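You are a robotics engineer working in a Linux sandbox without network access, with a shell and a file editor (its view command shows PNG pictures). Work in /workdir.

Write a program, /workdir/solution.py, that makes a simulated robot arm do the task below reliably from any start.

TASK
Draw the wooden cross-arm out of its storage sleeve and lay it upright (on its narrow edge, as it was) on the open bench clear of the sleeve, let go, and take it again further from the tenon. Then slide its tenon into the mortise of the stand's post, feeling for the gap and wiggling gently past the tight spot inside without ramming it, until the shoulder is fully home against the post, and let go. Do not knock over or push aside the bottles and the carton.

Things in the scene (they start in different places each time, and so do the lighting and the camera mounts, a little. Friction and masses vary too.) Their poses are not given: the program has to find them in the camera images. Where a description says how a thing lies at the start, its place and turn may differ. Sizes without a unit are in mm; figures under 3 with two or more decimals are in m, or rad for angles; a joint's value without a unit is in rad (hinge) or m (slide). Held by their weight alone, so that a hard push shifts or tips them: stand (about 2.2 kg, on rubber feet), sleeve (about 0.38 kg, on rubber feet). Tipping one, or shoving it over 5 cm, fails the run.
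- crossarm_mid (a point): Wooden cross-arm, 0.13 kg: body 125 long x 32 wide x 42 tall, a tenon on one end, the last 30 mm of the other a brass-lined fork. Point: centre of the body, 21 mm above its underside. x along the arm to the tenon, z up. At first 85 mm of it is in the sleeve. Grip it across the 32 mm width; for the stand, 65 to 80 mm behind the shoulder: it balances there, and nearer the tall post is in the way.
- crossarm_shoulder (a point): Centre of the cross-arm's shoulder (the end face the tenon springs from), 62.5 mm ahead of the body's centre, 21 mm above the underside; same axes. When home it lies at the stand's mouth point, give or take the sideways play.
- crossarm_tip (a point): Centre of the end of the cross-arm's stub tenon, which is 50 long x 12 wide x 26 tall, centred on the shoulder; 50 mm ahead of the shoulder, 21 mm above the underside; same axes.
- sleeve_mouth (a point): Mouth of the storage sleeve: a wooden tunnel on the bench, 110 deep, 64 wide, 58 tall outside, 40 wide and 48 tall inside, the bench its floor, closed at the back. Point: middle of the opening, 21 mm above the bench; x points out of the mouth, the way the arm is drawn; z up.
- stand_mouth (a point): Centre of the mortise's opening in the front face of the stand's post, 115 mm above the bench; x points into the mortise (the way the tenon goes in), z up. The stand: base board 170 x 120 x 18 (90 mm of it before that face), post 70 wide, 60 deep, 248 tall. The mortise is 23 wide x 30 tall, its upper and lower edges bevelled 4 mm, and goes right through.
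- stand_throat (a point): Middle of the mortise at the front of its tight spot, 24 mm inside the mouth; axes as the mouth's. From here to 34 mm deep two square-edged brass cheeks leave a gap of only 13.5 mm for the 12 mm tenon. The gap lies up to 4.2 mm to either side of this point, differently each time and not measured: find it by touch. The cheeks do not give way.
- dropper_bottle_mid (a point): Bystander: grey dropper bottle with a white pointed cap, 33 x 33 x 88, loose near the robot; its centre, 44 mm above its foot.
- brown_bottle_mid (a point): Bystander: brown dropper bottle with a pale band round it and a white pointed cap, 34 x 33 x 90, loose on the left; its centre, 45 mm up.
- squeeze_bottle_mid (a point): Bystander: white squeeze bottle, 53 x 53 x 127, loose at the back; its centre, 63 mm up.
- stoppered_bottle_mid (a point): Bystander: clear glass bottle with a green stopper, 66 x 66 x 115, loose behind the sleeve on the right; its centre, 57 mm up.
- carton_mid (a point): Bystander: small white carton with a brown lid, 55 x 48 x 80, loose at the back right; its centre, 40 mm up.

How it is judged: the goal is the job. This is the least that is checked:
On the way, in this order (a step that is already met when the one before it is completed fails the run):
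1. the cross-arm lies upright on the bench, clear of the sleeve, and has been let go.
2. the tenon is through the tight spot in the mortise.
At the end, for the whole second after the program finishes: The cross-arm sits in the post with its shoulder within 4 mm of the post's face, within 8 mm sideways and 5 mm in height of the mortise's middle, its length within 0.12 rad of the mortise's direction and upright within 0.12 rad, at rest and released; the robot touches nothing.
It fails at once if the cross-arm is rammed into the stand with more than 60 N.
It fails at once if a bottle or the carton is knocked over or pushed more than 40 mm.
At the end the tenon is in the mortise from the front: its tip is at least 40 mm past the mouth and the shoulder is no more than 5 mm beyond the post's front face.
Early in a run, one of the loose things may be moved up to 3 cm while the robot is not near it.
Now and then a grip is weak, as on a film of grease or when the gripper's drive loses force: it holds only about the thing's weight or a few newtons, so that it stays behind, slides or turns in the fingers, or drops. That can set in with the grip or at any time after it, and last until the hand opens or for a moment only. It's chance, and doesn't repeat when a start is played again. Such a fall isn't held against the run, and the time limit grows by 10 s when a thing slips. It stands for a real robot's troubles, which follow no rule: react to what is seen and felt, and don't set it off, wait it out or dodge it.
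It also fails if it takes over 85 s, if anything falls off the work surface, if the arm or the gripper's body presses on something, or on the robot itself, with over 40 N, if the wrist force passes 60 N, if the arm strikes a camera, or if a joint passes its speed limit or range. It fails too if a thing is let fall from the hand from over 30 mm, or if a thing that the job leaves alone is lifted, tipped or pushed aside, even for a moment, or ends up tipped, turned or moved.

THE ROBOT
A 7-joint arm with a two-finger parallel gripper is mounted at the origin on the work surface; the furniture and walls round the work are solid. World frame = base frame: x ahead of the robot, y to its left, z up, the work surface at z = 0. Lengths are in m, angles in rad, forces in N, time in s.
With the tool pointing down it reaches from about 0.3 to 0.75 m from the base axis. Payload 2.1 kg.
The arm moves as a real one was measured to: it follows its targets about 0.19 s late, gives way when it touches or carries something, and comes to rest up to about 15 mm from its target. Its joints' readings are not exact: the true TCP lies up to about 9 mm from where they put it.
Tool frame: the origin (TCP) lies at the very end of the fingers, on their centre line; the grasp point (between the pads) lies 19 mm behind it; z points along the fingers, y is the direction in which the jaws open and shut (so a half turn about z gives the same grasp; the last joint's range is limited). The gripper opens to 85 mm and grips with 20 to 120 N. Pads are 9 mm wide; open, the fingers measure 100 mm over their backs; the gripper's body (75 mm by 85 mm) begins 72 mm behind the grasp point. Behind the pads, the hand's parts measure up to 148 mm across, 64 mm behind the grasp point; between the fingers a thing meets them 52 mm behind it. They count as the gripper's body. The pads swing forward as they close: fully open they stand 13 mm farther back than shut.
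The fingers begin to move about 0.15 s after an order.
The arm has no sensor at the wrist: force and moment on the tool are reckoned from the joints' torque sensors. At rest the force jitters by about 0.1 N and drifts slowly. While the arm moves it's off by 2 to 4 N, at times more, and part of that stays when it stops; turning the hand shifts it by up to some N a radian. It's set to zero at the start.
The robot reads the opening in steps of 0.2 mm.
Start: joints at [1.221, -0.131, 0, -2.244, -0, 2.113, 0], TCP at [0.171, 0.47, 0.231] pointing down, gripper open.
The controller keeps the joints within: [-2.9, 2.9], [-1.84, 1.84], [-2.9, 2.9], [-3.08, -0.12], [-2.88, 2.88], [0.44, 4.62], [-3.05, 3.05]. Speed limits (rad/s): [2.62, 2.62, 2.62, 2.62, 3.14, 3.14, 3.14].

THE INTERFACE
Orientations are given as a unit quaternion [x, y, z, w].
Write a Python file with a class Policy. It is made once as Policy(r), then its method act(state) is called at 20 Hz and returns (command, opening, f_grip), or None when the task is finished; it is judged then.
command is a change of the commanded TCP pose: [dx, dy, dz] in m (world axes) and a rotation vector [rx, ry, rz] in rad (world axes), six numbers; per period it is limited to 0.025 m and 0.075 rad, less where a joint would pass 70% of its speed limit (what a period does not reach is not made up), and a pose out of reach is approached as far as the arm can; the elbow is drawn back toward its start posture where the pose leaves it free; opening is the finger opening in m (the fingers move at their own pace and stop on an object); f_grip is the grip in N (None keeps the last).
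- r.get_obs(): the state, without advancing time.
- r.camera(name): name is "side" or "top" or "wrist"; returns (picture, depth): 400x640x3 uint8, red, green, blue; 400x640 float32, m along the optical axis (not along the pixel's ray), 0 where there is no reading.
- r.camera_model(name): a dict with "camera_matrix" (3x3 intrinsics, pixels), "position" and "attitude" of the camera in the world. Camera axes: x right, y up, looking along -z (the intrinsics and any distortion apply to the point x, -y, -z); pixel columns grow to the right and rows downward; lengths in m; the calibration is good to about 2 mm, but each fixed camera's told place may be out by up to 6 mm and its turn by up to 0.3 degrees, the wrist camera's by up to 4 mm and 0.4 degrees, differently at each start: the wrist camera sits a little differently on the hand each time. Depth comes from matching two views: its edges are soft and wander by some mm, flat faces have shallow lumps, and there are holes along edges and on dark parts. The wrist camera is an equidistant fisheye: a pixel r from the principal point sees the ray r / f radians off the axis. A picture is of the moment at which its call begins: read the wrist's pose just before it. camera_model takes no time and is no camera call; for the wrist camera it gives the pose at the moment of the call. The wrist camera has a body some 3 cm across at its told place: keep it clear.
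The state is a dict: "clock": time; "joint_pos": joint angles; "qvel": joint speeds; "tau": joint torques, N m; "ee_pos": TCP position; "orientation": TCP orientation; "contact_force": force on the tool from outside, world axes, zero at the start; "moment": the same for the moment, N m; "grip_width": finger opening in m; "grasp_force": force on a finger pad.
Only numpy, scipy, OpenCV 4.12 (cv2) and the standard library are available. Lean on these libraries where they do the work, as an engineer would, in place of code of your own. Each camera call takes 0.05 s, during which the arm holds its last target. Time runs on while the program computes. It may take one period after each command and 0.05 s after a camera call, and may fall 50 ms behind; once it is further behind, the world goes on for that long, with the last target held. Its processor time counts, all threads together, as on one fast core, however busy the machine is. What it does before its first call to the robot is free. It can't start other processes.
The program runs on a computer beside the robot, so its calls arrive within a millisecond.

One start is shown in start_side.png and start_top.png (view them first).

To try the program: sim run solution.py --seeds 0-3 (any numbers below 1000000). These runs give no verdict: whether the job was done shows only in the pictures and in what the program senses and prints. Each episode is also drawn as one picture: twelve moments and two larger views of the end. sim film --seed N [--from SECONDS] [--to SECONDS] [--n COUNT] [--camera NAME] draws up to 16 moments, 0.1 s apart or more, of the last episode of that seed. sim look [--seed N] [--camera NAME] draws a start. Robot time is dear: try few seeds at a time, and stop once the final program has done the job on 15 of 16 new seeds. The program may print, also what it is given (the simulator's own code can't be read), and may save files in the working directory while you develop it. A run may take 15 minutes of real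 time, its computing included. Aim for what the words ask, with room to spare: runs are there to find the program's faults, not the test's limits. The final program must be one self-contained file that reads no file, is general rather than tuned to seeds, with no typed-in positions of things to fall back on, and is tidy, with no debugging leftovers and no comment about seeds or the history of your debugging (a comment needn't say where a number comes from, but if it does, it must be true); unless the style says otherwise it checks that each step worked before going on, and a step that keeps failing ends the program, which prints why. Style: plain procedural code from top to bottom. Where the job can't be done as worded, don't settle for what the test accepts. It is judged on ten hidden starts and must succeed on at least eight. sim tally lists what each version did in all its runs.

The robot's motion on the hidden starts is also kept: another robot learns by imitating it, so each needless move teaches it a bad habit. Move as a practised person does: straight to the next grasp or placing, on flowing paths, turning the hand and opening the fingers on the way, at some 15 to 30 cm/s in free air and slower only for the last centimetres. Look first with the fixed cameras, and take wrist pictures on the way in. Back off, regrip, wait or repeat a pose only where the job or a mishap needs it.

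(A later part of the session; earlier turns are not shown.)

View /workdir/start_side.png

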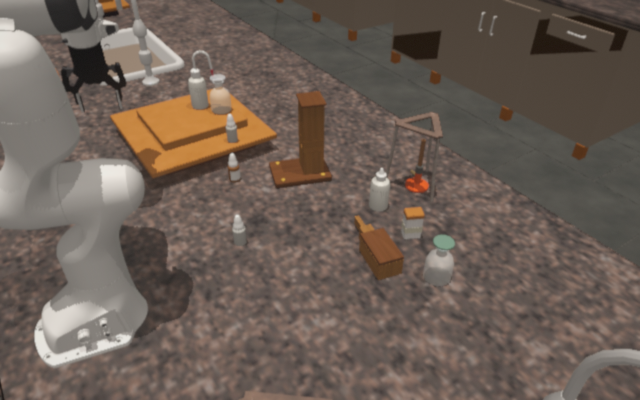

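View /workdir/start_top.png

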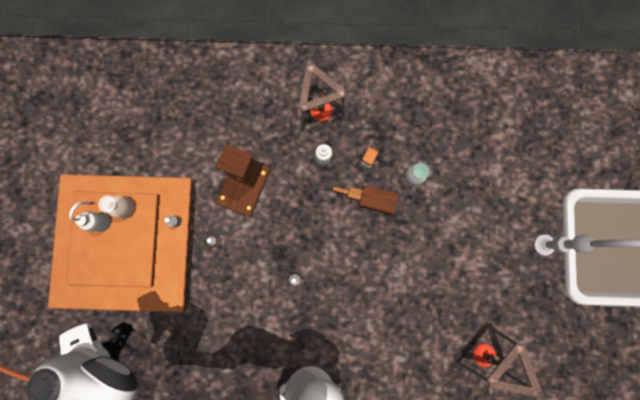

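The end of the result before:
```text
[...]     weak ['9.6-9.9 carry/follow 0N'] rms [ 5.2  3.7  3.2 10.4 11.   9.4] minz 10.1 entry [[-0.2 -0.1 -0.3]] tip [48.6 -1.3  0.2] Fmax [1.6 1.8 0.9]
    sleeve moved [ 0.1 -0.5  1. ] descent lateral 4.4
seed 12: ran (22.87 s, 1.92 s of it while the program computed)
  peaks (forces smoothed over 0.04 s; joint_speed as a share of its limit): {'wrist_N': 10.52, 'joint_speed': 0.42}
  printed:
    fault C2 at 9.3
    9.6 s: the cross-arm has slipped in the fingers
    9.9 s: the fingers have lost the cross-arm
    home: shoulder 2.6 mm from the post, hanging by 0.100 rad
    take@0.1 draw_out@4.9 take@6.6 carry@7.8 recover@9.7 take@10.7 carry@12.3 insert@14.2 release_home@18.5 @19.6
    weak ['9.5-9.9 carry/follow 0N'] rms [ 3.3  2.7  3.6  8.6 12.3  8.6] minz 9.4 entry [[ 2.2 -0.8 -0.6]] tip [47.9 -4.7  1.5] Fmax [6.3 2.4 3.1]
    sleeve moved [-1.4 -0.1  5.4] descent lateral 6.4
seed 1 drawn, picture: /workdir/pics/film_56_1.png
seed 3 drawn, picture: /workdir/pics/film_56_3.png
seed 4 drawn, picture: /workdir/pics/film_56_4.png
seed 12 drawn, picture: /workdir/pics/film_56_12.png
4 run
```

```bash
cd /workdir && cat solution.py | sed -n 1,460p
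```

```bash
cd /workdir && cat solution.py | sed -n 461,960p
```

```bash
cd /workdir/dev && cat go.sh mkfault.py wrap_tail.py show.py ed.py v.py; ls
```

```text
"""Draw the cross-arm from its sleeve, lay it down, take it again and slide it into the stand.

Poses are 4x4 matrices, or 6-vectors (x, y, z, roll, pitch, yaw) where they are interpolated.
The hand frame has its origin at the TCP, x as the tool's and z up when the fingers point down.
The steps are generators that yield one robot command per period; job() runs them in order.
"""
from itertools import product
from types import SimpleNamespace

import cv2
import numpy as np
from numpy.linalg import inv, norm
from scipy import ndimage
from scipy.interpolate import BSpline
from scipy.optimize import least_squares
from scipy.spatial.transform import Rotation

cv2.setNumThreads(1)


def boxes(*spans):
    """Centres and half sizes (m) of boxes given as (x0, x1, y0, y1, z0, z1) in mm."""
    spans = np.reshape(spans, (-1, 3, 2)) / 1000
    return spans.mean(2), (spans[..., 1] - spans[..., 0]) / 2


# Shapes about the cross-arm's shoulder, the sleeve's mouth and the stand's mouth.
ARM = boxes((-125, 0, -16, 16, -21, 21), (0, 50, -6, 6, -13, 13))
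SLEEVE = boxes((-110, 0, -32, 32, 27, 37), (-110, 0, -32, -20, -21, 27), (-110, 0, 20, 32, -21, 27))
STAND = boxes((-90, 80, -60, 60, -115, -97), (0, 60, -35, 35, -97, 125), (-4, 64, -39, 39, 125, 133))
STOWED = boxes((-40, 0, -16, 16, -21, 21), (0, 50, -6, 6, -13, 13), (-150, -40, -32, 32, -21, 37))
ARM_LENGTH, TENON, STICKS_OUT = 0.125, 0.050, 0.040
ARM_AXIS, MOUTH_HEIGHT, POST_TOP, BOARD_TOP = 0.021, 0.115, 0.248, 0.018
THROAT_START, THROAT_END = 0.024, 0.034

# Grips: how far behind the shoulder, how far that may stray, and the TCP's depth under the axis.
FRONT_GRIP, FRONT_LEEWAY = 0.016, (0.007, 0.030)
BALANCE_GRIP, BALANCE_LEEWAY = 0.073, (0.062, 0.086)
GRIP_DEPTH, OPENING, GRIP_FORCE = 0.010, 0.066, 100.0

PERIOD, LOOK_INTERVAL = 0.05, 0.27
LAGS = np.linspace(0.17, 0.33, 9)  # the arm is at about the mean of its targets of this long ago
FREE_SPEED, CARRY_SPEED, DRAW_SPEED, FEEL_SPEED, ACCELERATION = 0.27, 0.26, 0.15, 0.012, 0.6
TURN_RADIUS = 0.22           # a turn of one radian counts as this much travel
MOST_TWIST = 2.75            # the hand's yaw from the arm's plane that the last joint allows
MOST_TRIM = np.array([0.025, 0.025, 0.025, 0.08, 0.08, 0.08])
STANDOFF, PUSH = 0.012, 4.0  # where the carry leaves the tip, and the push (N) that takes it in
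HANG = 0.06                  # most of the tilt that the tenon's play in the mortise allows
RIGHTING_ROLL = 1.03         # rolled this far from its side, the cross-arm settles upright
SIDE_GRIP_DEPTH = -0.004     # a shallow grip leaves room for the lower finger during that roll
INSERT_TIME, ATTEMPTS = 14.0, 7

# The arm's links (offset, twist, rise), and per joint its friction (rad) and its extra lateness (s).
LINKS = np.array([[0, 0, 0, 0.0825, -0.0825, 0, 0.088], np.radians([0, -90, 90, 90, -90, 90, 90]),
                  [0.333, 0, 0.316, 0, 0.384, 0, 0]])
FRICTION = np.array([0.0005, 0.0025, 0.0005, 0.0035, 0.007, 0.007, 0.007])
JOINT_STEP = 0.58 * PERIOD * np.array([2.62, 2.62, 2.62, 2.62, 3.14, 3.14, 3.14])
LATENESS = np.array([-0.03, 0.025, -0.03, 0.02, -0.03, 0.025, -0.025])

UP = np.array([0, 0, 1.0, 0, 0, 0])
# The parts of a pose that a fit may change.
SHIFT, PLANAR, UNTURNED, SPATIAL = [0, 1], [0, 1, 5], [0, 1, 2], [0, 1, 2, 3, 4, 5]
TOOL_TO_HAND = Rotation.from_euler("x", np.pi)


class Failure(Exception):
    """The job cannot go on."""


class Setback(Exception):
    """A step did not work and has to be taken up again."""


# ---------------------------------------------------------------- geometry

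def matrix(vector):
    vector = np.asarray(vector, float)
    pose = np.zeros(vector.shape[:-1] + (4, 4))
    pose[..., :3, :3] = Rotation.from_euler("xyz", vector[..., 3:]).as_matrix()
    pose[..., :3, 3] = vector[..., :3]
    pose[..., 3, 3] = 1
    return pose


def vector(pose):
    return np.r_[pose[:3, 3], Rotation.from_matrix(pose[:3, :3]).as_euler("xyz")]


def place(x=0.0, y=0.0, z=0.0, roll=0.0, pitch=0.0, yaw=0.0):
    return matrix([x, y, z, roll, pitch, yaw])


def local(pose, points):
    return (points - pose[:3, 3]) @ pose[:3, :3]


def distance(shape, points):
    """Signed distance of points, given in the shape's frame, from its surface."""
    gap = np.abs(points[..., None, :] - shape[0]) - shape[1]
    return (norm(np.maximum(gap, 0), axis=-1) + np.minimum(gap.max(-1), 0)).min(-1)


def miss(shape, eye, rays):
    """Signed distance by which rays from the eye pass outside the shape's outline."""
    normals = np.cross(rays[:, None], np.eye(3))
    normals /= norm(normals, axis=2, keepdims=True) + 1e-9
    return (np.abs(normals @ (eye - shape[0]).T) - np.abs(normals) @ shape[1].T).max(1).min(1)


def squared_up(arm):
    """The cross-arm's frame, rolled by quarter turns so that its z points most nearly up."""
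    return max((arm @ place(roll=quarter * np.pi / 2) for quarter in range(4)), key=lambda pose: pose[2, 2])


def on_its_side(arm):
    return abs(arm[2, 1]) > abs(arm[2, 2])


def thin(items, count):
    return items[::len(items) // count + 1]


# ---------------------------------------------------------------- seeing

def pixel_rays(intrinsics, fisheye):
    """Each pixel's ray in camera axes, scaled to unit depth."""
    rows, cols = np.mgrid[:400, :640]
    x = (cols - intrinsics[0, 2]) / intrinsics[0, 0]
    y = (rows - intrinsics[1, 2]) / intrinsics[1, 1]
    angle = np.hypot(x, y) + 1e-9
    stretch = np.tan(angle) / angle if fisheye else 1
    return np.dstack([x * stretch, -y * stretch, -np.ones_like(x)]).astype(np.float32)


def levelling(points, eye):
    """The small motion that brings the bench, as seen among the points, onto z = 0."""
    points = points - [eye[0], eye[1], 0]
    points = points[norm(points[:, :2], axis=1) < 0.45]
    terms = np.c_[points[:, :2], np.ones(len(points))]
    plane = np.zeros(3)
    for band in (0.022, 0.010, 0.004 + 0.004 * eye[2]):
        bench = np.abs(terms @ plane - points[:, 2]) < band
        plane = np.linalg.lstsq(terms[bench], points[bench, 2], rcond=None)[0]
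    return place(*(eye - [0, 0, plane[2]]), roll=-plane[1], pitch=plane[0]) @ place(*-eye)


def outline(wood, rays, points, valid):
    """Rays along the wood's outline against the bench, and the wood's points just inside it."""
    found = []
    for step in np.array([[0, 1], [0, -1], [1, 0], [-1, 0]]):
        beyond = np.roll(wood, -step, (0, 1))
        pixels = np.argwhere((wood & ~beyond)[8:-8, 8:-8]) + 8
        inner, edge, next_to, near, far = (tuple((pixels + k * step).T) for k in (-4, 0, 1, 4, 8))
        good = (wood[inner] & valid[inner] & ~wood[near] & valid[far] & (points[far][:, 2] < 0.012)
                & ~(valid[near] & (points[near][:, 2] > points[inner][:, 2])))
        found.append(np.c_[(rays[edge] + rays[next_to]) / 2, points[inner]][good])
    found = np.vstack(found).astype(float)
    return found[:, :3], found[:, 3:]


def make_view(picture, depth, model, camera_rays):
    """Turn a picture into levelled world points, the wood's surface and the wood's outline."""
    turn, eye = Rotation.from_quat(model["attitude"]).as_matrix(), model["position"]
    sample = (camera_rays[::8, ::8] * depth[::8, ::8, None])[depth[::8, ::8] > 0]
    level = levelling(sample @ turn.T + eye, eye)
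    eye = level[:3, :3] @ eye + level[:3, 3]
    rays = cv2.transform(camera_rays, level[:3, :3] @ turn)
    points = rays * depth[..., None] + eye.astype(np.float32)
    valid = depth > 0
    red, blue = picture[..., 0].astype(np.float32), picture[..., 2].astype(np.float32)
    wood = (red - blue > 0.27 * (red + blue + 10)).astype(np.uint8)
    wood = cv2.morphologyEx(wood, cv2.MORPH_OPEN, np.ones((3, 3), np.uint8))
    core = (cv2.erode(wood, np.ones((9, 9), np.uint8)) > 0) & valid
    edge_rays, edge_points = outline(wood > 0, rays, points, valid)
    return SimpleNamespace(level=level, eye=eye, rays=rays, points=points, valid=valid, wood=wood > 0,
                           surface=points[::3, ::3][core[::3, ::3]].astype(float),
                           edge_rays=edge_rays, edge_points=edge_points,
                           noise=0.0005 + 0.002 * eye[2] ** 2)


def belonging(points, shape, pose, others, reach):
    """Indices of the points within reach of a shape and no nearer to any of the others."""
    index = np.flatnonzero(norm(points - pose[:3, 3], axis=1) < 0.18 + reach)
    gap = distance(shape, local(pose, points[index]))
    index, gap = index[gap < reach], gap[gap < reach]
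    for other_shape, other_pose in others:
        mine = gap < distance(other_shape, local(other_pose, points[index]))
        index, gap = index[mine], gap[mine]
    return index


def fit(view, shape, pose, free, reach, others=(), trust=(0.02, 0.1), least=15):
    """Fit a shape to the wood's outline and surface, starting at a pose up to reach away.

    trust is how far (m, rad) the starting pose is believed where the picture says little.
    Returns the pose, or None if fewer than least outline points are seen or they do not match.
    """
    start = pose
    spread = np.repeat(trust, 3)[free]
    change = np.zeros(6)

    def moved(values):
        change[free] = values
        step = np.eye(4)
        step[:3, :3], step[:3, 3] = cv2.Rodrigues(change[3:])[0], change[:3]
        return start @ step

    def misfit(values):
        at = moved(values)
        return np.r_[miss(shape, local(at, view.eye), rays @ at[:3, :3]),
                     0.5 * distance(shape, local(at, surface)), 3 * view.noise * values / spread] / view.noise

    for gate, scale in ((reach, 0.2 * reach / view.noise), (0.004, 1.0)):
        slack = gate + 4 * view.noise
        surface = view.surface[thin(belonging(view.surface, shape, pose, others, slack), 100)]
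        rays = view.edge_rays[thin(belonging(view.edge_points, shape, pose, others, slack + 0.006), 140)]
        if len(rays) < least:
            return None
        result = least_squares(misfit, change[free], loss="cauchy", f_scale=scale, x_scale=spread,
                               ftol=3e-3, max_nfev=10)
        pose = moved(result.x)
    matched = np.abs(result.fun[:-len(free)]) < 2
    return pose if min(matched[:len(rays)].mean(), matched.mean()) > 0.55 else None


def on_plane(view, pixels, height):
    """Where the rays of the chosen pixels meet a level plane."""
    rays = view.rays[pixels]
    return (view.eye + rays * ((height - view.eye[2]) / rays[:, 2:]))[:, :2]


def within_reach(view):
    x, y = view.points[..., 0], view.points[..., 1]
    return view.valid & (x > 0.2) & (np.hypot(x, y) < 0.9)


def find_stand(view):
    """The stand in the top view: the post's top gives its place, the board its direction."""
    wood, height = view.wood & within_reach(view), view.points[..., 2]
    labels, count = ndimage.label(wood & (np.abs(height - POST_TOP) < 0.02))
    if not count:
        return None
    post = on_plane(view, labels == np.bincount(labels.ravel())[1:].argmax() + 1, POST_TOP).mean(0)
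    board = on_plane(view, wood & (np.abs(height - BOARD_TOP) < 0.012), BOARD_TOP)
    board = board[norm(board - post, axis=1) < 0.14]
    if len(board) < 100:
        return None
    yaws = np.radians(cv2.minAreaRect(board.astype(np.float32))[2]) + np.arange(4) * np.pi / 2
    yaw = yaws[np.argmax(np.c_[np.cos(yaws), np.sin(yaws)] @ (post - board.mean(0)))]
    return fit(view, STAND, place(*post, MOUTH_HEIGHT, yaw=yaw) @ place(-0.03), PLANAR, 0.02)


def find_stowed(view):
    """The cross-arm in its sleeve in the top view: a low wooden bar that tapers to the tenon."""
    labels, _ = ndimage.label(view.wood)
    labels[~within_reach(view)] = 0
    for label in np.flatnonzero(np.bincount(labels.ravel())[1:] > 300) + 1:
        pixels = labels == label
        points = on_plane(view, pixels, 0.05)
        centre = points.mean(0)
        axis = np.linalg.svd(points - centre, full_matrices=False)[2][0]
        axis *= np.sign(np.mean(((points - centre) @ axis) ** 3))
        along = (points - centre) @ axis
        if abs(np.ptp(along) - 0.2) < 0.035 and abs(np.median(view.points[pixels][:, 2]) - 0.055) < 0.015:
            shoulder = centre + axis * (along.max() - TENON)
            pose = fit(view, STOWED, place(*shoulder, ARM_AXIS, yaw=np.arctan2(axis[1], axis[0])), PLANAR, 0.02)
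            if pose is not None:
                return pose
    return None


def find_bystanders(view, known):
    """Everything else on the bench in the top view, as upright cylinders (x, y, radius, height, loose).

    A small thing is one loose cylinder; a large one is covered with several fixed ones.
    """
    height = view.points[..., 2]
    raised = within_reach(view) & (height > 0.025) & (height < 0.15) & (np.abs(view.points[..., 1]) < 0.5)
    wood, _ = ndimage.label(view.wood)
    for shape, pose in known:
        inside = distance(shape, local(pose, view.points[raised])) < 0
        own = wood == np.bincount(wood[raised][inside]).argmax()
        raised &= cv2.dilate(own.astype(np.uint8), np.ones((9, 9), np.uint8)) == 0
    labels, _ = ndimage.label(raised)
    cylinders = []
    for label in np.flatnonzero(np.bincount(labels.ravel())[1:] > 20) + 1:
        points = view.points[labels == label]
        centre, radius = cv2.minEnclosingCircle(np.ascontiguousarray(points[:, :2]))
        if radius < 0.05:
            cylinders.append([*centre, max(radius, 0.018), max(points[:, 2].max() + 0.005, 0.09), True])
        else:
            cells = np.round(points[:, :2] / 0.04)
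            for cell in np.unique(cells, axis=0):
                own = points[(cells == cell).all(1)]
                cylinders.append([*own[:, :2].mean(0), 0.022, own[:, 2].max(), False])
    return np.reshape(cylinders, (-1, 5))


def look(bot, name):
    """Take a picture. A wrist picture also renews the levelling of the robot's own readings."""
    bot.state = bot.robot.get_obs()
    model = bot.robot.camera_model(name)
    if name not in bot.rays:
        bot.rays[name] = pixel_rays(model["camera_matrix"], name == "wrist")
    view = make_view(*bot.robot.camera(name), model, bot.rays[name])
    if name == "wrist":
        bot.level, bot.looked = view.level, bot.state["clock"]
    view.hand = hand(bot)
    return view


def survey(bot):
    """Find everything with the top camera."""
    for _ in range(3):
        view = look(bot, "top")
        stand, arm = find_stand(view), find_stowed(view)
        if stand is not None and arm is not None:
            return SimpleNamespace(stand=stand, stand_from_top=stand, stand_yaws=[],
                                   arm=arm, sleeve=arm @ place(-STICKS_OUT),
                                   bystanders=find_bystanders(view, [(STAND, stand), (STOWED, arm)]),
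                                   hold=None, last_upright=arm, arm_seen=-1.0, stand_seen=-1.0, touched=False, laid=False)
    raise Failure("the top camera does not show the stand and the cross-arm in its sleeve")


def recheck_stand(bot, scene):
    """Look from the top whether the stand has been moved since the wrist camera saw it."""
    stand = find_stand(look(bot, "top"))
    if stand is not None:
        old, new, believed = scene.stand_from_top[:2, 3], stand[:2, 3], scene.stand[:2, 3]
        if norm(new - old) > 0.006 and norm(believed - old) < norm(believed - new):
            scene.stand = stand
        scene.stand_from_top = stand


def track_bystanders(view, scene):
    """Move each loose cylinder onto its thing's upper part wherever the wrist camera shows that well."""
    points = view.points[::2, ::2]
    height = np.ascontiguousarray(points[..., 2])
    smooth = cv2.morphologyEx(height, cv2.MORPH_GRADIENT, np.ones((3, 3), np.uint8)) < 0.02
    points = points[smooth & view.valid[::2, ::2] & (height > 0.05) & (height < 0.15)]
    points = points[(np.abs(local(view.hand, points) - [0, 0, 0.09]) > [0.05, 0.09, 0.11]).any(1)]
    for index in np.flatnonzero(scene.bystanders[:, 4]):
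        cylinder = scene.bystanders[index]
        upper = points[(np.abs(points[:, 2] - cylinder[3] + 0.015) < 0.022)
                       & (norm(points[:, :2] - cylinder[:2], axis=1) < cylinder[2] + 0.04)]
        if len(upper) > 25:
            centre, radius = cv2.minEnclosingCircle(np.ascontiguousarray(upper[:, :2]))
            if 0.55 * cylinder[2] < radius < 1.25 * cylinder[2]:
                cylinder[:2] = centre


def track_stand(view, scene):
    """Follow the stand in passing. One picture may show little of its yaw, so that is a median."""
    stand = fit(view, STAND, scene.stand, PLANAR, 0.04, [(STOWED, scene.arm)], least=70)
    if stand is not None:
        scene.stand_yaws.append(vector(stand)[5])
        stand = fit(view, STAND, place(*stand[:3, 3], yaw=np.median(scene.stand_yaws)), SHIFT, 0.01)
        scene.stand = scene.stand if stand is None else stand


def track_sleeve(view, scene):
    sleeve = fit(view, SLEEVE, scene.sleeve, PLANAR, 0.015, [(ARM, scene.arm)], trust=(0.01, 0.01), least=60)
    scene.sleeve = scene.sleeve if sleeve is None else sleeve


def watch_bench(bot, scene):
    """On the way to a grasp: renew the places of whatever the wrist camera passes."""
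    view = look(bot, "wrist")
    if not scene.touched:
        track_stand(view, scene)
        track_bystanders(view, scene)
        if scene.arm_seen < 0:
            arm = fit(view, STOWED, scene.arm, PLANAR, 0.045, [(STAND, scene.stand)], least=70)
            if arm is None:
                return
            scene.arm, scene.sleeve = arm, arm @ place(-STICKS_OUT)
    if not scene.laid:
        track_sleeve(view, scene)
    arm = fit(view, ARM, scene.arm, PLANAR if mostly_hidden(scene, scene.arm) else SPATIAL, 0.015, fixtures(scene),
              least=30)
    if arm is not None:
        scene.arm, scene.arm_seen = arm, bot.looked


def mostly_hidden(scene, arm):
    """Whether so much of the cross-arm is in the sleeve that a picture says little of its tilt."""
    rear = local(scene.sleeve, (arm @ place(-ARM_LENGTH))[:3, 3])
    return -0.11 < rear[0] < -0.05 and abs(rear[1]) < 0.02


def fit_held(view, scene):
    """The cross-arm as the hand last held it or, failing that, wherever it has slipped to."""
    expected = view.hand @ scene.hold
    arm = fit(view, ARM, expected, UNTURNED if mostly_hidden(scene, expected) else SPATIAL, 0.02, fixtures(scene))
    return find_arm(view, scene) if arm is None else arm


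def watch_grip(bot, scene, leeway=None):
    """While holding: measure how the cross-arm sits in the hand and, near it, where the stand is."""
    view = look(bot, "wrist")
    if not scene.laid:
        track_sleeve(view, scene)
    arm = fit_held(view, scene)
    if arm is None:
        raise Setback("the cross-arm is not where the hand should have it")
    scene.arm, scene.arm_seen, scene.hold = arm, bot.looked, inv(view.hand) @ arm
    grip = vector(inv(grip_pose(arm, 0)) @ view.hand)
    if leeway and not (leeway[0] < -grip[0] < leeway[1] and grip[2] < 0.012 and abs(grip[4]) < 0.2):
        raise Setback("the cross-arm has slipped in the fingers")
    if leeway and not on_its_side(arm):
        scene.last_upright = arm
    depth = tip_in_stand(scene, arm)[0]
    if scene.laid and -0.1 < depth < 0.01:
        stand = fit(view, STAND, scene.stand, PLANAR if depth > -0.02 else SHIFT, 0.02, [(ARM, arm)],
                    trust=(0.01, 0.004))
        if stand is not None:
            scene.stand, scene.stand_seen = stand, bot.looked


def find_arm(view, scene):
    """The cross-arm wherever it has got to: the wood near its last place that is nothing else."""
    points = view.surface[norm(view.surface[:, :2] - (scene.arm @ place(-0.06))[:2, 3], axis=1) < 0.25]
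    for shape, pose in fixtures(scene):
        points = points[distance(shape, local(pose, points)) > 0.008]
    beside = norm(points[:, None, :2] - scene.bystanders[:, :2], axis=2) - scene.bystanders[:, 2]
    points = points[((beside > 0.015) | (points[:, 2:] > scene.bystanders[:, 3] + 0.02)).all(1)]
    if len(points) < 30:
        return None
    points = points[norm(points - np.median(points, axis=0), axis=1) < 0.11]
    if len(points) < 30:
        return None
    centre = points.mean(0)
    axis = np.linalg.svd(points - centre, full_matrices=False)[2][0]
    axis *= np.sign(axis @ scene.arm[:3, 0])
    rear = centre + axis * (((points - centre) @ axis).min() - 0.004)
    line = place(*rear, pitch=-np.arcsin(axis[2]), yaw=np.arctan2(axis[1], axis[0]))
    fits = [fit(view, ARM, line @ place(ARM_LENGTH, 0, -0.018, roll=roll), SPATIAL, 0.025, fixtures(scene), least=30)
            for roll in (0, np.pi / 2)]
    # Its top and underside look alike; one on its side has tipped the way that it has gone.
    gone = centre - (scene.last_upright @ place(-0.06))[:3, 3]
    fits = [arm @ place(roll=np.pi * (arm[:2, 2] @ gone[:2] < 0 if on_its_side(arm) else arm[2, 2] < 0))
            for arm in fits if arm is not None]
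    return min(fits, key=lambda arm: np.abs(distance(ARM, local(arm, points))).clip(0, 0.005).mean(), default=None)


def fixtures(scene):
    return [(SLEEVE, scene.sleeve), (STAND, scene.stand)]


def tip_in_stand(scene, arm):
    return local(scene.stand, (arm @ place(TENON))[:3, 3])


# ---------------------------------------------------------------- planning

def spline(controls, count=60):
    """Poses along a curve that leaves and arrives along its control polygon and rounds its corners."""
    knots = np.r_[0, 0, np.linspace(0, 1, len(controls) - 1), 1, 1]
    return BSpline(knots, np.array(controls), 2)(np.linspace(0, 1, count))
```

```text

def path_marks(path):
    """Distance along a path, with turning counted as travel."""
    steps = np.diff(path, axis=0)
    return np.r_[0, np.cumsum(np.hypot(norm(steps[:, :3], axis=1), TURN_RADIUS * norm(steps[:, 3:], axis=1)))]


def path_speeds(path, marks, speed):
    """The speed allowed along a path, braking in time for its bends."""
    steps = np.diff(marks) + 1e-9
    heading = np.diff(path[:, :3], axis=0) / steps[:, None]
    bend = np.r_[0, norm(np.diff(heading, axis=0), axis=1) / steps[1:], 0]
    squared = np.clip(0.6 * ACCELERATION / (bend + 1e-9), 0.04 ** 2, speed ** 2)
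    return np.sqrt(np.minimum.accumulate((squared + ACCELERATION * marks)[::-1])[::-1] - ACCELERATION * marks)


def hand_balls(opening, hold=None):
    """Balls (x, y, z, radius) that cover the hand, its camera, the wrist and any held cross-arm."""
    finger = opening / 2
    balls = [(0, 0, 0.115, 0.05), (0, 0, 0.165, 0.048), (0, 0, 0.23, 0.052), (0, 0, 0.29, 0.06),
             (0.045, -0.045, 0.225, 0.03), (-0.072, -0.022, 0.17, 0.028)]
    for side in (-1, 1):
        balls += [(0, side * (finger + 0.003), 0.009, 0.008), (0, side * (finger + 0.005), 0.028, 0.011),
                  (0, side * (finger + 0.011), 0.055, 0.018), (0, side * (0.6 * finger + 0.028), 0.085, 0.021)]
    if hold is not None:
        for x, radius in [(x, 0.02) for x in np.linspace(-0.11, -0.014, 5)] + [(0.02, 0.012), (0.041, 0.012)]:
            balls.append((*(hold @ [x, 0, 0, 1])[:3], radius))
    return np.array(balls)


def crowding(scene, hands, balls, wood):
    """A cost (m) for coming close to bystanders and to the given wooden things at these hand poses."""
    centres = balls[:, :3] @ hands[:, :3, :3].transpose(0, 2, 1) + hands[:, None, :3, 3]
    cost = 0.0
    for shape, pose in wood:
        gap = (distance(shape, local(pose, centres)) - balls[:, 3]).min(1)
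        cost += 0.1 * np.sum(np.maximum(1 - gap / 0.015, 0) ** 2)
    near = scene.bystanders[norm(hands[:, None, :2, 3] - scene.bystanders[:, :2], axis=2).min(0) < 0.19]
    if len(near):
        beside = norm(centres[:, :, None, :2] - near[:, :2], axis=3) - near[:, 2]
        above = centres[:, :, None, 2] - near[:, 3]
        gap = np.hypot(np.maximum(beside, 0), np.maximum(above, 0)) + np.minimum(np.maximum(beside, above), 0)
        gap = (gap - balls[:, 3, None]).min((1, 2))
        cost += 0.3 * np.sum(np.maximum(1 - gap / 0.028, 0) ** 2)
    return cost


def cheapest(options, effort, risk):
    """The option with the least effort plus risk; risk is only worked out while it can matter."""
    best, lowest = None, np.inf
    efforts = [effort(option) for option in options]
    for index in np.argsort(efforts):
        if efforts[index] >= lowest:
            break
        cost = efforts[index] + risk(options[index])
        if cost < lowest:
            best, lowest = options[index], cost
    return best


def clearest_path(scene, options, balls):
    """The best of several hand paths, each given by its control poses."""
    return spline(cheapest([np.array(controls) for controls in options],
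                           lambda controls: path_marks(controls)[-1],
                           lambda controls: crowding(scene, matrix(spline(controls, 24)), balls, fixtures(scene))))


def grip_pose(arm, behind):
    """The hand's pose for gripping the body from above, this far behind the shoulder."""
    return squared_up(arm) @ place(-behind, 0, -(SIDE_GRIP_DEPTH if on_its_side(arm) else GRIP_DEPTH))


def plan_reach(scene, start, goal):
    """From anywhere to a grasp, coming down on it from above."""
    offset = vector(inv(matrix(goal)) @ matrix(start))
    if abs(offset[0]) < 0.12 and abs(offset[1]) < 0.009 and abs(offset[2]) < 0.03 and abs(offset[5]) < 0.12:
        return spline([start, (start + goal) / 2, goal])
    far = norm(offset[:2]) > 0.12
    rise = [start + UP * (goal[2] + 0.08 - start[2])] if start[2] < goal[2] + 0.05 else []
    options = []
    for height, over, inward in product((0.13, 0.18, 0.26), (0.085 if far else 0.06, 0.12, 0.17), (0, 0.06, 0.12)):
        middle = (start + goal) / 2
        middle[:2] *= 1 - inward / norm(middle[:2])
        middle[2] = max(height, min(start[2], 0.19))
        options.append([start, *rise, *([middle] if far else []), goal + over * UP, goal + 0.035 * UP, goal])
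    return clearest_path(scene, options, hand_balls(OPENING))


def plan_draw(scene):
    """The path of the cross-arm's rear end, in the sleeve's frame, out and down onto free bench.

    If something stands before the mouth, the tenon swings aside or rises as the body comes free.
    """
    start = vector(inv(scene.sleeve) @ scene.arm @ place(-ARM_LENGTH))
    to_hand = place(ARM_LENGTH) @ inv(scene.hold)
    holding, opened = hand_balls(0.032, scene.hold), hand_balls(OPENING)
    lying = hand_balls(OPENING, inv(grip_pose(np.eye(4), BALANCE_GRIP)))
    onward = vector(inv(scene.sleeve) @ scene.stand @ place(-0.13))
    options = []
    for turn, aside, swing, rise in product((0, -0.25, 0.25, -0.5, 0.5, -0.85, 0.85, -1.3, 1.3),
                                            (0, -0.04, 0.04, -0.08, 0.08), (0.4, 1), (0, 0.16)):
        veer = swing * np.clip(turn, -0.4, 0.4)
        end = np.array([max(0.045, 0.1 - 0.0625 * np.cos(turn)), aside, 0, 0, 0, turn])
        inside = [[-0.045, 0, 0.002, 0, 0, 0], [-0.002, 0, 0.002, 0, -rise, veer], [0.018, 0, 0.004, 0, -rise, veer]]
        options.append(np.array([start, *(pose for pose in inside if pose[0] > start[0] + 0.005),
                                 end + [-0.002, 0, 0.007, 0, -rise, 0], end]))

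    def effort(controls):
        left = onward - controls[-1]
        return (path_marks(controls)[-1] + 0.05 * abs(controls[-3, 5])
                + 0.3 * norm(left[:2]) + 0.4 * TURN_RADIUS * abs(left[5]))

    def risk(controls):
        hands = scene.sleeve @ matrix(spline(controls, 14)) @ to_hand
        regrip = hands[-1] @ scene.hold @ place(-BALANCE_GRIP, 0, -GRIP_DEPTH)
        twist = vector(hands[-1])[5] - np.arctan2(hands[-1, 1, 3], hands[-1, 0, 3])
        return (crowding(scene, hands, holding, [(STAND, scene.stand)])
                + 3 * crowding(scene, hands[-1:], opened, fixtures(scene))
                + 3 * crowding(scene, regrip[None], lying, fixtures(scene))
                + 5 * max(abs(twist) - MOST_TWIST, 0))

    return spline(cheapest(options, effort, risk))


def plan_carry(scene, start):
    """The hand's path that brings the tenon's tip in line before the mortise."""
    goal = vector(scene.stand @ place(-TENON - STANDOFF) @ inv(scene.hold))
    back = np.r_[-scene.stand[:3, 0], 0, 0, 0]
    options = []
    for lift, arch, inward, turned in product((0.05, 0.12), (0, 0.03, 0.06), (0, 0.04, 0.09), (0.55, 0.85)):
        lined_up = goal + 0.035 * back
        middle = (start + lined_up) / 2 + inward * back
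        middle[2], middle[5] = goal[2] + arch, start[5] + turned * (goal[5] - start[5])
        options.append([start, start + UP * lift, middle, lined_up + 0.5 * inward * back + 0.6 * arch * UP,
                        goal + 0.012 * back, goal])
    return clearest_path(scene, options, hand_balls(0.032, scene.hold))


def plan_lookout(scene, start, goal):
    """The hand's path up to a pose from which to look for the cross-arm."""
    options = []
    for inward in (0, 0.05, 0.1, 0.15):
        end = goal - inward * np.r_[goal[:2] / norm(goal[:2]), 0, 0, 0, 0]
        options.append([start, start + UP * max(goal[2] - start[2], 0), end])
    return clearest_path(scene, options, hand_balls(OPENING))


def spots_near(arm, turns):
    """Places (x, y, yaw) for the cross-arm's shoulder around where it is now."""
    x, y, yaw = vector(arm)[[0, 1, 5]]
    spots = product(x + np.linspace(-0.12, 0.06, 7), y + np.linspace(-0.16, 0.12, 8), yaw + np.array(turns))
    return [spot for spot in spots if 0.45 < np.hypot(*spot[:2]) < 0.75]


def plan_set_down(scene, start):
    """The hand's path that puts the held cross-arm on the nearest free bench."""
    hold = squared_up(scene.hold)
    options = []
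    for x, y, yaw in spots_near(matrix(start) @ hold, (0, -0.6, 0.6)):
        goal = vector(place(x, y, ARM_AXIS, yaw=yaw) @ inv(hold))
        above = UP * max(start[2] - goal[2], 0.02)
        options.append([start, goal + above, goal + 0.4 * above, goal])
    return clearest_path(scene, options, hand_balls(OPENING, scene.hold))


def plan_righting(scene, start):
    """The hand's path that rolls the cross-arm from its side onto its lower edge, on free bench."""
    tilt = np.sign(scene.arm[2, 1]) * (np.pi / 2 - RIGHTING_ROLL)
    height = ARM_AXIS * np.cos(tilt) + 0.016 * abs(np.sin(tilt))
    outward = np.arctan2(start[1], start[0]) - start[5]
    options = []
    for x, y, yaw in spots_near(scene.arm, outward + np.array([0, -0.5, 0.5])):
        goal = vector(place(x, y, height, roll=tilt, yaw=yaw) @ inv(scene.hold))
        options.append([start, start + 0.05 * UP, goal + 0.05 * UP, goal + 0.02 * UP, goal])
    return clearest_path(scene, options, hand_balls(OPENING, scene.hold))


# ---------------------------------------------------------------- moving

def hand(bot):
    """The hand's measured pose in the levelled world."""
    pose = np.eye(4)
    pose[:3, :3] = (Rotation.from_quat(bot.state["orientation"]) * TOOL_TO_HAND).as_matrix()
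    pose[:3, 3] = bot.state["ee_pos"]
    return bot.level @ pose


def jacobian(state):
    frame, columns = np.eye(4), []
    for offset, twist, rise, angle in zip(*LINKS, state["joint_pos"]):
        frame = frame @ place(offset, roll=twist) @ place(z=rise, yaw=angle)
        columns.append(np.r_[np.cross(frame[:3, 2], state["ee_pos"] - frame[:3, 3]), frame[:3, 2]])
    return np.transpose(columns)


def difference(after, before):
    """The shift and the rotation vector, in world axes, from one pose to another."""
    return np.r_[after[:3, 3] - before[:3, 3], Rotation.from_matrix(after[:3, :3] @ before[:3, :3].T).as_rotvec()]


def shifted(pose, step):
    pose = pose.copy()
    pose[:3, :3], pose[:3, 3] = Rotation.from_rotvec(step[3:]).as_matrix() @ pose[:3, :3], pose[:3, 3] + step[:3]
    return pose


def lead(bot, target, rates, elapsed):
    """What to add to a moving target so that the joints' friction and uneven lateness cancel."""
    turned = np.linalg.pinv(rates) @ difference(matrix(target), matrix(bot.target))
    bot.drag = np.clip(bot.drag * np.exp(-elapsed / 0.8) + turned / 0.003, -1, 1)
    bot.joint_speed += 0.5 * (turned / max(elapsed, PERIOD) - bot.joint_speed)
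    return rates @ (FRICTION * bot.drag + LATENESS * bot.joint_speed)


def steer(bot, target, slack=()):
    """Command one period toward a hand pose.

    The arm's sag is trimmed out by slow feedback on how far it is from where a merely
    late arm would be. There is no feedback along the directions in slack.
    """
    bot.state = bot.robot.get_obs()
    now = bot.state["clock"]
    elapsed, bot.steered = min(now - bot.steered, 2 * PERIOD), now
    times, targets = map(np.array, zip(*bot.past))
    earlier = targets[np.searchsorted(times, now - LAGS) - 1]
    bot.expected = earlier.mean(0)
    error = bot.expected - vector(hand(bot))
    for direction in slack:
        error[:3] -= direction * (error[:3] @ direction)
    gain = 1.9 / (1 + (norm(target[:3] - earlier[-1, :3]) / 0.02) ** 2)
    force = bot.state["contact_force"]
    yielding = np.r_[0.002 * (force - np.clip(force, -7, 7)), 0, 0, 0]
    bot.trim = np.clip(bot.trim + elapsed * (gain * error + yielding), -MOST_TRIM, MOST_TRIM)
    rates = jacobian(bot.state)
    wanted = shifted(matrix(target + bot.trim + 0.15 * error), lead(bot, target, rates, elapsed))
    bot.target = np.array(target)
    bot.past = bot.past[-10:] + [(now, bot.target)]
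    command = difference(wanted, bot.commanded)
    command /= max(1, norm(command[:3]) / 0.0249, norm(command[3:]) / 0.074,
                   *np.abs(np.linalg.pinv(rates) @ command) / JOINT_STEP)
    bot.commanded = shifted(bot.commanded, command)
    yield command, bot.opening, GRIP_FORCE


def rest_here(bot):
    """Make the hand's present pose its target."""
    bot.target = vector(hand(bot))
    bot.past = [(-np.inf, bot.target)]


def check_holding(bot):
    if bot.opening == 0 and bot.state["grip_width"] < 0.024:
        raise Setback("the fingers have lost the cross-arm")


def follow(bot, path, speed, to_hand=lambda pose: pose, watch=None, within=0.004):
    """Move along a path, slowing toward its end and taking wrist pictures on the way.

    to_hand turns a pose of the path into the hand's. It may change with each picture,
    and such changes are blended in. The move ends when the hand is within reach of the end.
    """
    marks = path_marks(path)
    speeds = path_speeds(path, marks, speed)

    def target(done):
        return vector(to_hand(matrix([np.interp(done, marks, column) for column in path.T])))

    done, pace, early, arrived = 0.0, 0.02, 0.0, np.inf
    blend = bot.target - target(0)
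    while True:
        if watch and bot.state["clock"] > bot.looked + LOOK_INTERVAL:
            blend += target(done)
            watch()
            blend -= target(done)
        now = bot.robot.get_obs()["clock"]
        elapsed = np.clip(now - bot.steered, PERIOD, 2 * PERIOD) - early
        # A command that has to last through a picture as well aims a little further on.
        early = PERIOD / 2 if watch and now + PERIOD > bot.looked + LOOK_INTERVAL else 0.0
        elapsed += early
        left = marks[-1] - done
        pace = min(pace + ACCELERATION * elapsed * (left > 0.08 or done < left), np.interp(done, marks, speeds),
                   0.035 + 3 * max(left - 4 * norm(blend[:3]), 0))
        done += min(pace * elapsed, left)
        blend *= np.exp(-elapsed / 0.15)
        yield from steer(bot, target(done) + blend)
        check_holding(bot)
        if norm(bot.state["contact_force"]) > 22:
            rest_here(bot)
            raise Setback("the hand has met something")
        if done > marks[-1] - 1e-6:
            arrived = min(arrived, now)
            error = target(done) - vector(hand(bot))
            if now > arrived + 0.6 or max(norm(error[:3]), 0.12 * norm(error[3:])) < within:
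                return


def let_go(bot, scene, slack=()):
    bot.opening, scene.hold = OPENING, None
    for _ in range(20):
        yield from steer(bot, bot.target, slack)
        if bot.state["grip_width"] > 0.047:
            return
    raise Failure("the fingers do not open")


# ---------------------------------------------------------------- the steps

def take(bot, scene, behind, leeway):
    """Reach for the cross-arm and grip it this far behind the shoulder."""
    def goal():
        grip = vector(grip_pose(scene.arm, behind))
        grip[3:5] *= np.abs(grip[3:5]) > 0.06
        return matrix(grip)

    planned = goal()
    path = plan_reach(scene, bot.target, vector(planned))
    yield from follow(bot, path, FREE_SPEED, lambda pose: goal() @ inv(planned) @ pose,
                      lambda: watch_bench(bot, scene), within=0.0045)
    if bot.state["clock"] > scene.arm_seen + 1.0:
        raise Setback("the cross-arm is not where the hand has come to take it")
    bot.opening, scene.touched = 0.0, True
    yield from steer(bot, bot.target)
    recheck_stand(bot, scene)
    for _ in range(20):
        yield from steer(bot, bot.target)
        if bot.state["grip_width"] < (0.043 if on_its_side(scene.arm) else 0.033):
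            break
    yield from steer(bot, bot.target)
    squared = squared_up(scene.arm)  # the pads have centred it and turned it to lie between them
    scene.hold = matrix(vector(inv(hand(bot)) @ squared) * [1, 0, 1, 0, 1, 0]) @ inv(squared) @ scene.arm
    check_holding(bot)
    watch_grip(bot, scene, leeway)


def draw_out(bot, scene):
    """Draw the cross-arm from the sleeve, lay it on the bench and let go."""
    yield from follow(bot, plan_draw(scene), DRAW_SPEED,
                      lambda rear: scene.sleeve @ rear @ place(ARM_LENGTH) @ inv(scene.hold),
                      lambda: watch_grip(bot, scene, FRONT_LEEWAY))
    scene.arm = hand(bot) @ scene.hold
    yield from let_go(bot, scene)
    watch_bench(bot, scene)
    if scene.arm_seen < bot.looked or not lies_clear(scene):
        raise Setback("the cross-arm does not lie upright and clear of the sleeve")
    scene.laid = True


def lies_clear(scene):
    axis = (scene.arm @ np.array([[x, 0, 0, 1] for x in np.linspace(-ARM_LENGTH, TENON, 8)]).T).T[:, :3]
    return (distance(SLEEVE, local(scene.sleeve, axis)).min() > 0.035 and scene.arm[2, 2] > np.cos(0.08)
            and abs(axis[:, 2].mean() - ARM_AXIS) < 0.005)


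def carry(bot, scene):
    """Bring the tenon in line before the mortise."""
    stand, hold = scene.stand, scene.hold
    yield from follow(bot, plan_carry(scene, bot.target), CARRY_SPEED,
                      lambda pose: scene.stand @ inv(stand) @ pose @ hold @ inv(scene.hold),
                      lambda: watch_grip(bot, scene, BALANCE_LEEWAY), within=np.inf)


def insert(bot, scene):
    """Slide the tenon in under a light push, feeling sideways whenever it is stopped.

    Everything is in the stand's frame; aim is where the tenon's tip is being sent. Past the
    tight spot the tail is lowered, so that it has little way to fall when it is let go.
    """
    axes, hold = scene.stand[:3, :3], scene.hold
    aim = tip_in_stand(scene, matrix(bot.target) @ hold)
    tilt = vector(inv(scene.stand) @ matrix(bot.target) @ hold)[3:]
    zero = bot.state["contact_force"] @ axes
    trail, stopped_at, side, span = [], None, 0, 0.004
    deadline = bot.state["clock"] + INSERT_TIME
    while bot.state["clock"] < deadline:
        slid = False
        if bot.state["clock"] > bot.looked + LOOK_INTERVAL:
            watch_grip(bot, scene, BALANCE_LEEWAY)
            change = tip_in_stand(scene, hand(bot) @ scene.hold) - tip_in_stand(scene, hand(bot) @ hold)
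            if aim[0] < 0 or norm(change[::2]) > 0.002:
                aim[0], hold, slid = aim[0] + change[0], scene.hold, change[0] < -0.003
        elapsed = np.clip(bot.robot.get_obs()["clock"] - bot.steered, PERIOD, 2 * PERIOD)
        tip = tip_in_stand(scene, hand(bot) @ hold)
        if tip[0] < -0.003:
            zero += 0.3 * (bot.state["contact_force"] @ axes - zero)
        force = bot.state["contact_force"] @ axes - zero
        trail = trail[-3:] + [tip[0]]
        stopped = -force[0] > 0.6 * PUSH and len(trail) > 3 and trail[-1] - trail[0] < 0.0005
        if (stopped or slid) and tip[0] > TENON - 0.006:
            return

        # Sideways: line up outside, sweep while stopped, otherwise give way to the walls.
        give = 0.0015 * elapsed * (force - np.clip(force, -1.5, 1.5))
        if stopped_at is None and stopped:
            stopped_at, side = tip[0], side or (1 if tip[1] < 0 else -1)
            aim[1] = tip[1] + side * 0.002
        elif stopped_at is not None and tip[0] > stopped_at + 0.0009:
            stopped_at, aim[1] = None, tip[1]
        elif stopped_at is not None:
            aim[1] += side * FEEL_SPEED * elapsed
            if side * tip[1] > span or side * (aim[1] - tip[1]) > 0.014 or -side * force[1] > 5:
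                side, span = -side, min(span + 0.001, 0.008)
                aim[1] = tip[1] + side * 0.002
        elif tip[0] < -0.002:
            aim[1:] *= np.exp(-elapsed / 0.1)
        else:
            aim[1] += give[1]
        aim[2] += give[2]
        lower = (-HANG * (tip[0] > THROAT_START + 0.003) - tilt[1]) * (1 - np.exp(-elapsed / 0.25))
        tilt = tilt * [0.8, 1, 0.8] + [0, lower, 0]
        aim[2] -= lower * 0.4 * TENON * (tip[0] > THROAT_START)

        # Forward: slow where a stop is due or the tip is not yet in line, and push no harder than PUSH.
        next_stop = THROAT_START if tip[0] < THROAT_START + 0.003 else TENON
        speed = np.clip(0.022 + 2 * (next_stop - tip[0] - 0.011), 0.022, 0.045)
        if -0.012 < tip[0] < -0.002 and (norm(tip[1:]) > 0.003 or scene.stand_seen < 0):
            speed = 0.005
        aim[0] += elapsed * np.interp(-force[0], [1.5, 2.8, PUSH, 12], [speed, 0.003, 0, -0.012])
        arm = scene.stand @ place(*aim, *tilt) @ place(-TENON)
        yield from steer(bot, vector(arm @ inv(hold)), axes.T[:2 if side else 1])
        check_holding(bot)
    raise Setback("the tenon does not go in")


def release_home(bot, scene):
    """Let go while easing the push on the shoulder, and see that the cross-arm stays there."""
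    pressed = vector(inv(scene.stand) @ hand(bot) @ scene.hold)
    scene.arm = hand(bot) @ scene.hold
    bot.target[:3] += 0.7 * (hand(bot)[:3, 3] - bot.target[:3])
    yield from let_go(bot, scene, scene.stand[:3, :3].T)
    rest_here(bot)
    watch_bench(bot, scene)
    seat = vector(inv(scene.stand) @ scene.arm)
    gap = pressed[0] - seat[0] + ARM_AXIS * abs(pressed[4])
    if scene.arm_seen < bot.looked or gap > 0.0038 or abs(seat[2]) > 0.006 or np.abs(seat[3:]).max() > 0.125:
        raise Setback("the cross-arm has not stayed home")
    print(f"home: shoulder {gap * 1000:.1f} mm from the post, hanging by {-seat[4]:.3f} rad")
    back = np.r_[-scene.stand[:3, 0], 0, 0, 0]
    yield from follow(bot, spline([bot.target, bot.target + 0.03 * UP, bot.target + 0.06 * UP + 0.03 * back]),
                      FREE_SPEED, within=0.01)


def in_mortise(scene, depth):
    tip = tip_in_stand(scene, scene.arm)
    return depth < tip[0] < TENON + 0.01 and norm(tip[1:]) < 0.015


def put_down(bot, scene):
    """Bring a badly held cross-arm to rest, so that it can be let go and taken afresh."""
    def watch():
        watch_grip(bot, scene)

    if in_mortise(scene, THROAT_END):
        return
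    if in_mortise(scene, -0.01):
        out = np.r_[-scene.stand[:3, 0], 0, 0, 0] * (tip_in_stand(scene, scene.arm)[0] + 0.015)
        yield from follow(bot, spline([bot.target, bot.target + out / 2, bot.target + out]), DRAW_SPEED,
                          watch=watch, within=0.012)
    ends = np.array([(scene.arm @ place(x))[2, 3] for x in (-ARM_LENGTH, 0)]) - ARM_AXIS
    if scene.laid and (ends.min() > 0.012 or abs(bot.target[3]) > 0.4):
        hold = scene.hold
        yield from follow(bot, plan_set_down(scene, bot.target), CARRY_SPEED,
                          lambda pose: pose + np.outer([0, 0, 1, 0], [0, 0, 0, hold[2, 3] - scene.hold[2, 3]]), watch)
    elif ends.min() > 0.003:
        down = -ends.min() * UP
        start = vector(hand(bot))
        yield from follow(bot, spline([start, start + down / 2, start + down]), DRAW_SPEED)


def relocate(bot, scene):
    """Find the cross-arm at rest, rising for a wider view if need be."""
    for height in (None, 0.15, 0.24):
        if height:
            above = vector(grip_pose(scene.arm, 0.02 if height > 0.2 else 0.06)) * [1, 1, 0, 0, 0, 1] + height * UP
            yield from follow(bot, plan_lookout(scene, bot.target, above), FREE_SPEED, within=0.02)
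        before = None
        for _ in range(5):
            yield from steer(bot, bot.target)
            arm = find_arm(look(bot, "wrist"), scene)
            if arm is None:
                break
            if before is not None and norm(arm[:3, 3] - before[:3, 3]) < 0.003:
                scene.arm, scene.arm_seen = arm, bot.looked
                return
            before = arm
    raise Failure("the cross-arm is nowhere to be seen")


def set_upright(bot, scene):
    """Roll a cross-arm that lies on its side past its tipping point, and slide the fingers off it."""
    yield from take(bot, scene, BALANCE_GRIP, BALANCE_LEEWAY)
    yield from follow(bot, plan_righting(scene, bot.target), DRAW_SPEED, within=0.002)
    scene.arm, scene.hold, bot.opening = hand(bot) @ scene.hold, None, 0.046
    for _ in range(4):
        yield from steer(bot, bot.target)
    lean = matrix(bot.target)[:2, 2]
    clear = bot.target + np.r_[0.035 * lean / norm(lean), 0.006, 0, 0, 0]
    above = clear * [1, 1, 0, 0, 0, 1] + 0.09 * UP
    yield from follow(bot, spline([bot.target, clear, clear + 0.05 * UP, above]), DRAW_SPEED, within=0.01)
    bot.opening = OPENING
```

```text
#!/bin/bash
cd /workdir; cat solution.py dev/wrap_tail.py $2 > dev/run.py; sim run dev/run.py --seeds $1 > dev/last.log; grep -v LOG dev/last.log; cat dev/last.log >> dev/all.log
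python3 - <<'P'
import re,os
for blk in re.split(r'(?m)^(?=seed \d+:)',open('/workdir/dev/last.log').read()):
    m=re.match(r'seed (\d+):',blk);f=re.search(r'LOG (\S+)',blk)
    if m and f: os.rename(f.group(1),'/workdir/data/run%s.pkl'%m.group(1))
P
import sys
from u import load
F=dict(x.split('=') for x in sys.argv[1:])
m={int(abs(load(int(s))['top'][1]['position'][0])*1e9):k for s,k in F.items()}
open('/workdir/dev/fault.py','w').write('FAULTS=%r\n'%m+'''
_act3=Policy.act
def _c(s,st):
    c=_act3(s,st)
    if c is None: return c
    k=FAULTS[int(abs(s.rr.pics[0][2]['position'][0])*1e9)];l=s.log[-1];t=l['st']['clock'];ph=l['ph']
    if not hasattr(s,'t0'): s.t0=None;s.pt={};s.over=False
    s.pt.setdefault(ph.split('/')[0],t);dt=t-s.pt[ph.split('/')[0]];tip=l['loc']['tip'][0] if l['loc'] else -1
    trig,op,dur={'A':(ph.startswith('draw') and dt>.3,.034,.6),'A2':(ph.startswith('draw') and dt>.3,.033,99),'B':(ph.startswith('carry'),.034,99),
      'C':(ph.startswith('carry') and dt>1.0,.04,.3),'C2':(ph.startswith('carry') and dt>1.4,.033,.3),'C3':(ph.startswith('carry') and dt>.6,.033,.3),'D':(tip>.018,.0318,99),'E':(tip>.036,.0318,99),'F':(tip>-.02,.04,.3),'G':(tip>.006,.04,.3),'H':(ph.startswith('carry') and dt>.8,.0318,99)}[k]
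    if s.t0 is None and trig: s.t0=t;print('fault',k,'at',t)
    if s.t0 is not None and not s.over:
        if c[1]>0 or t>s.t0+dur: s.over=True
        else: return c[0],op,c[2]
    return c
Policy.act=_c
''')


import pickle, time, zlib
_P = Policy
class _R:
    def __init__(s, r): s.r=r; s.pics=[]; s.last=None
    def get_obs(s): s.last=s.r.get_obs(); return s.last
    def camera_model(s,n): s.m=s.r.camera_model(n); return s.m
    def camera(s,n):
        p=s.r.camera(n); s.pics.append((n,s.last,s.m,p)); return p
class Policy(_P):
    def __init__(s, r):
        s.rr=_R(r); s.log=[]; super().__init__(s.rr)
    def act(s, st):
        t=time.process_time()
        try: c=super().act(st)
        except Exception:
            import traceback; print(traceback.format_exc()); c=None
        b=s.bot; g=s.steps; names=[]; loc={}
        while g is not None and getattr(g,'gi_frame',None) is not None:
            names.append(g.gi_code.co_name); L=g.gi_frame.f_locals
            if names[-1]=='job' and 'scene' in L: s.scene=L['scene']
            if names[-1]=='insert': loc={k:np.copy(L[k]) for k in('aim','tip','force','side','stopped_at') if k in L}
            g=g.gi_yieldfrom
        sc=getattr(s,'scene',None)
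        s.log.append(dict(st=b.state,hand=vector(hand(b)),target=b.target.copy(),lag=getattr(b,"expected",b.target).copy(),trim=b.trim.copy(),ph='/'.join(n for n in names[1:-1] if n!='job'),loc=loc,cpu=time.process_time()-t,
            sc=None if sc is None else {k:np.copy(v) if isinstance(v,np.ndarray) else v for k,v in vars(sc).items()}))
        if c is None:
            fn='/workdir/data/r_%d.pkl'%int(abs(s.rr.pics[0][2]['position'][0])*1e9)
            pickle.dump((s.log,[(n,o,m,(cv2.imencode('.png',p[0],[16,1])[1],cv2.imencode('.png',(np.clip(p[1],0,3)*2e4).astype('u2'),[16,1])[1])) for n,o,m,p in s.rr.pics[-70:]]),open(fn,'wb')); print('LOG',fn)
        return c
_act=Policy.act
def _a(s,st):
    c=_act(s,st)
    if c is None:
        L=s.log;ev=[];on=None
        for l in L:
            w=l['sc'] and l['sc']['hold'] is not None and l['st']['grasp_force']<70
            if w and on is None:on=[l['st']['clock'],l['ph'],l['st']['grasp_force']]
            if w:on[2]=min(on[2],l['st']['grasp_force'])
            if not w and on: ev.append('%.1f-%.1f %s %dN'%(on[0],l['st']['clock'],on[1],on[2]));on=None
        E=np.array([l['hand']-l['lag'] for l in L if l['ph'].endswith('follow')])
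        ins=[l for l in L if l['loc']];ent=[l['loc']['tip'] for l in ins if l['loc']['tip'][0]>-.002][:1]
        marks=[];p=None
        for l in L:
            k=l['ph'].split('/')[0]
            if k!=p:marks.append('%s@%.1f'%(k,l['st']['clock']));p=k
        print(' '.join(marks));print('weak',ev,'rms',(np.sqrt((E**2).mean(0))*1e3).round(1),'minz %.1f'%(min(l['hand'][2] for l in L)*1e3),'entry',np.round(np.array(ent)*1e3,1),'tip',(ins[-1]['loc']['tip']*1e3).round(1) if ins else None,'Fmax',np.abs([l['loc']['force'] for l in ins]).max(0).round(1) if ins else None)
    return c
Policy.act=_a
np.set_printoptions(suppress=True,linewidth=200)
_act2=Policy.act
def _b(s,st):
    c=_act2(s,st)
    if c is None and hasattr(s,'scene'):
        try:
            pass
            ph=[l for l in s.log if l['ph']=='take/follow' and l['hand'][2]<.045 and not l['sc']['touched']]
            print('sleeve moved',(vector(inv(ph[0]['sc']['sleeve'])@s.log[-1]['sc']['sleeve'])*1e3).round(1)[[0,1,5]],'descent lateral %.1f'%max(abs(local(l['sc']['arm'],l['hand'][:3])[1])*1e3 for l in ph))
        except Exception as ex: print('stat',repr(ex))
    return c
Policy.act=_b
import sys,pickle,numpy as np
sys.path.insert(0,'/workdir');from solution import vector,inv
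np.set_printoptions(linewidth=250,suppress=True,formatter={'float':lambda x:'%6.1f'%x})
log,pics=pickle.load(open('/workdir/data/run%s.pkl'%sys.argv[1],'rb'))
t0,t1,k=(float(sys.argv[2]),float(sys.argv[3]),int(sys.argv[4])) if len(sys.argv)>2 else (0,99,4)
for l in log[::k]:
    s=l['st']
    if t0<=s['clock']<=t1:
        h=l['sc']['hold'] if l['sc'] else None
        if l['loc']:
            L=l['loc'];print('%5.2f ins aim'%s['clock'],L['aim']*1e3,'tip',L['tip']*1e3,'F',L['force'],L['side'],None if L['stopped_at'].item() is None else round(L['stopped_at']*1e3,1),'rot',(l['hand']-l['lag'])[3:]*1e3,'g%d'%s['grasp_force'],vector(h)*1e3)
        else: print('%5.2f %-16s'%(s['clock'],l['ph'][:16]),l['hand'][[0,1,2,5]]*1e3,'e',(l['hand']-l['lag'])*1e3,'F',s['contact_force'],'%.1f %d'%(s['grip_width']*1e3,s['grasp_force']),'' if h is None else vector(h)[[0,1,2,4,5]]*1e3)
print('cpu',[(round(l['st']['clock'],1),round(l['cpu'],2)) for l in log if l['cpu']>.08])
class Ed:
    def __init__(s): s.a=open('/workdir/solution.py').read()
    def rep(s,x,y):
        assert s.a.count(x)==1,(s.a.count(x),x);s.a=s.a.replace(x,y)
    def between(s,x,y,new):
        i=s.a.index(x);j=s.a.index(y,i);s.a=s.a[:i]+new+s.a[j:]
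    def save(s): open('/workdir/solution.py','w').write(s.a)
import sys,pickle,numpy as np
sys.path.insert(0,'/workdir');from solution import *
import per
from u import save
np.set_printoptions(linewidth=250,suppress=True,precision=1)
RAY={}
def mk(p):
    name,o,m,(a,b)=p;im=cv2.imdecode(a,-1);dep=cv2.imdecode(b,-1).astype('f4')/2e4
    if name not in RAY:RAY[name]=pixel_rays(m['camera_matrix'],name=='wrist')
    V=make_view(im,dep,m,RAY[name]);V.K=m['camera_matrix'];V.fish=name=='wrist';V.R=V.level[:3,:3]@Rotation.from_quat(m['attitude']).as_matrix();V.im=im;V.t=o['clock']
    H=np.eye(4);H[:3,:3]=(Rotation.from_quat(o['orientation'])*TOOL_TO_HAND).as_matrix();H[:3,3]=o['ee_pos'];V.hand=V.level@H
    return V
def dr(o,V,B,T,sc,col=(0,255,0)): per.draw(o,V,B,SimpleNamespace(p=T[:3,3],R=T[:3,:3]),sc,col)
f=lambda T: None if T is None else vector(T)*1e3
def run(n): return pickle.load(open('/workdir/data/run%s.pkl'%n,'rb'))
def scene_at(log,t): return SimpleNamespace(**next((l for l in log if l['st']['clock']>t and l['sc']),log[-1])['sc'])
if __name__=='__main__':
    log,pics=run(sys.argv[1]);t0,t1=float(sys.argv[2]),float(sys.argv[3]);ims=[]
    sel=[p for p in pics if p[0]=='wrist' and t0<=p[1]['clock']<=t1];sel=sel[::max(1,(len(sel)+11)//12)]
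    for p in sel:
        V=mk(p);sc=scene_at(log,V.t);o=V.im.copy();dr(o,V,ARM,sc.arm,1);dr(o,V,STAND,sc.stand,1,(255,0,255));dr(o,V,SLEEVE,sc.sleeve,1,(0,255,255))
        for x,y,r,h,_ in sc.bystanders:
            an=np.linspace(0,6.3,16);P=np.c_[x+r*np.cos(an),y+r*np.sin(an),an*0+h*.7]
            if y<.39:cv2.polylines(o,[per.project(V,P).astype('i4')],True,(0,0,255))
        cv2.putText(o,'%.2f'%V.t,(5,20),0,.7,(255,255,0),2);ims.append(o)
    while len(ims)%3:ims.append(ims[0]*0)
    save('o.png',np.vstack([np.hstack(ims[i:i+3]) for i in range(0,len(ims),3)]))
a1.py
a2.py
a3.py
a4.py
a5.py
a6.py
a7.py
a8.py
all.log
c1.py
c2.py
ed.py
extra.py
fault.py
g.log
go.sh
grab.py
id.py
id2.py
id3.py
id4.py
last.log
mkfault.py
p1.py
p2.py
per.py
plot.py
run.py
show.py
sv.py
t1.py
u.py
v.py
wrap_tail.py
```

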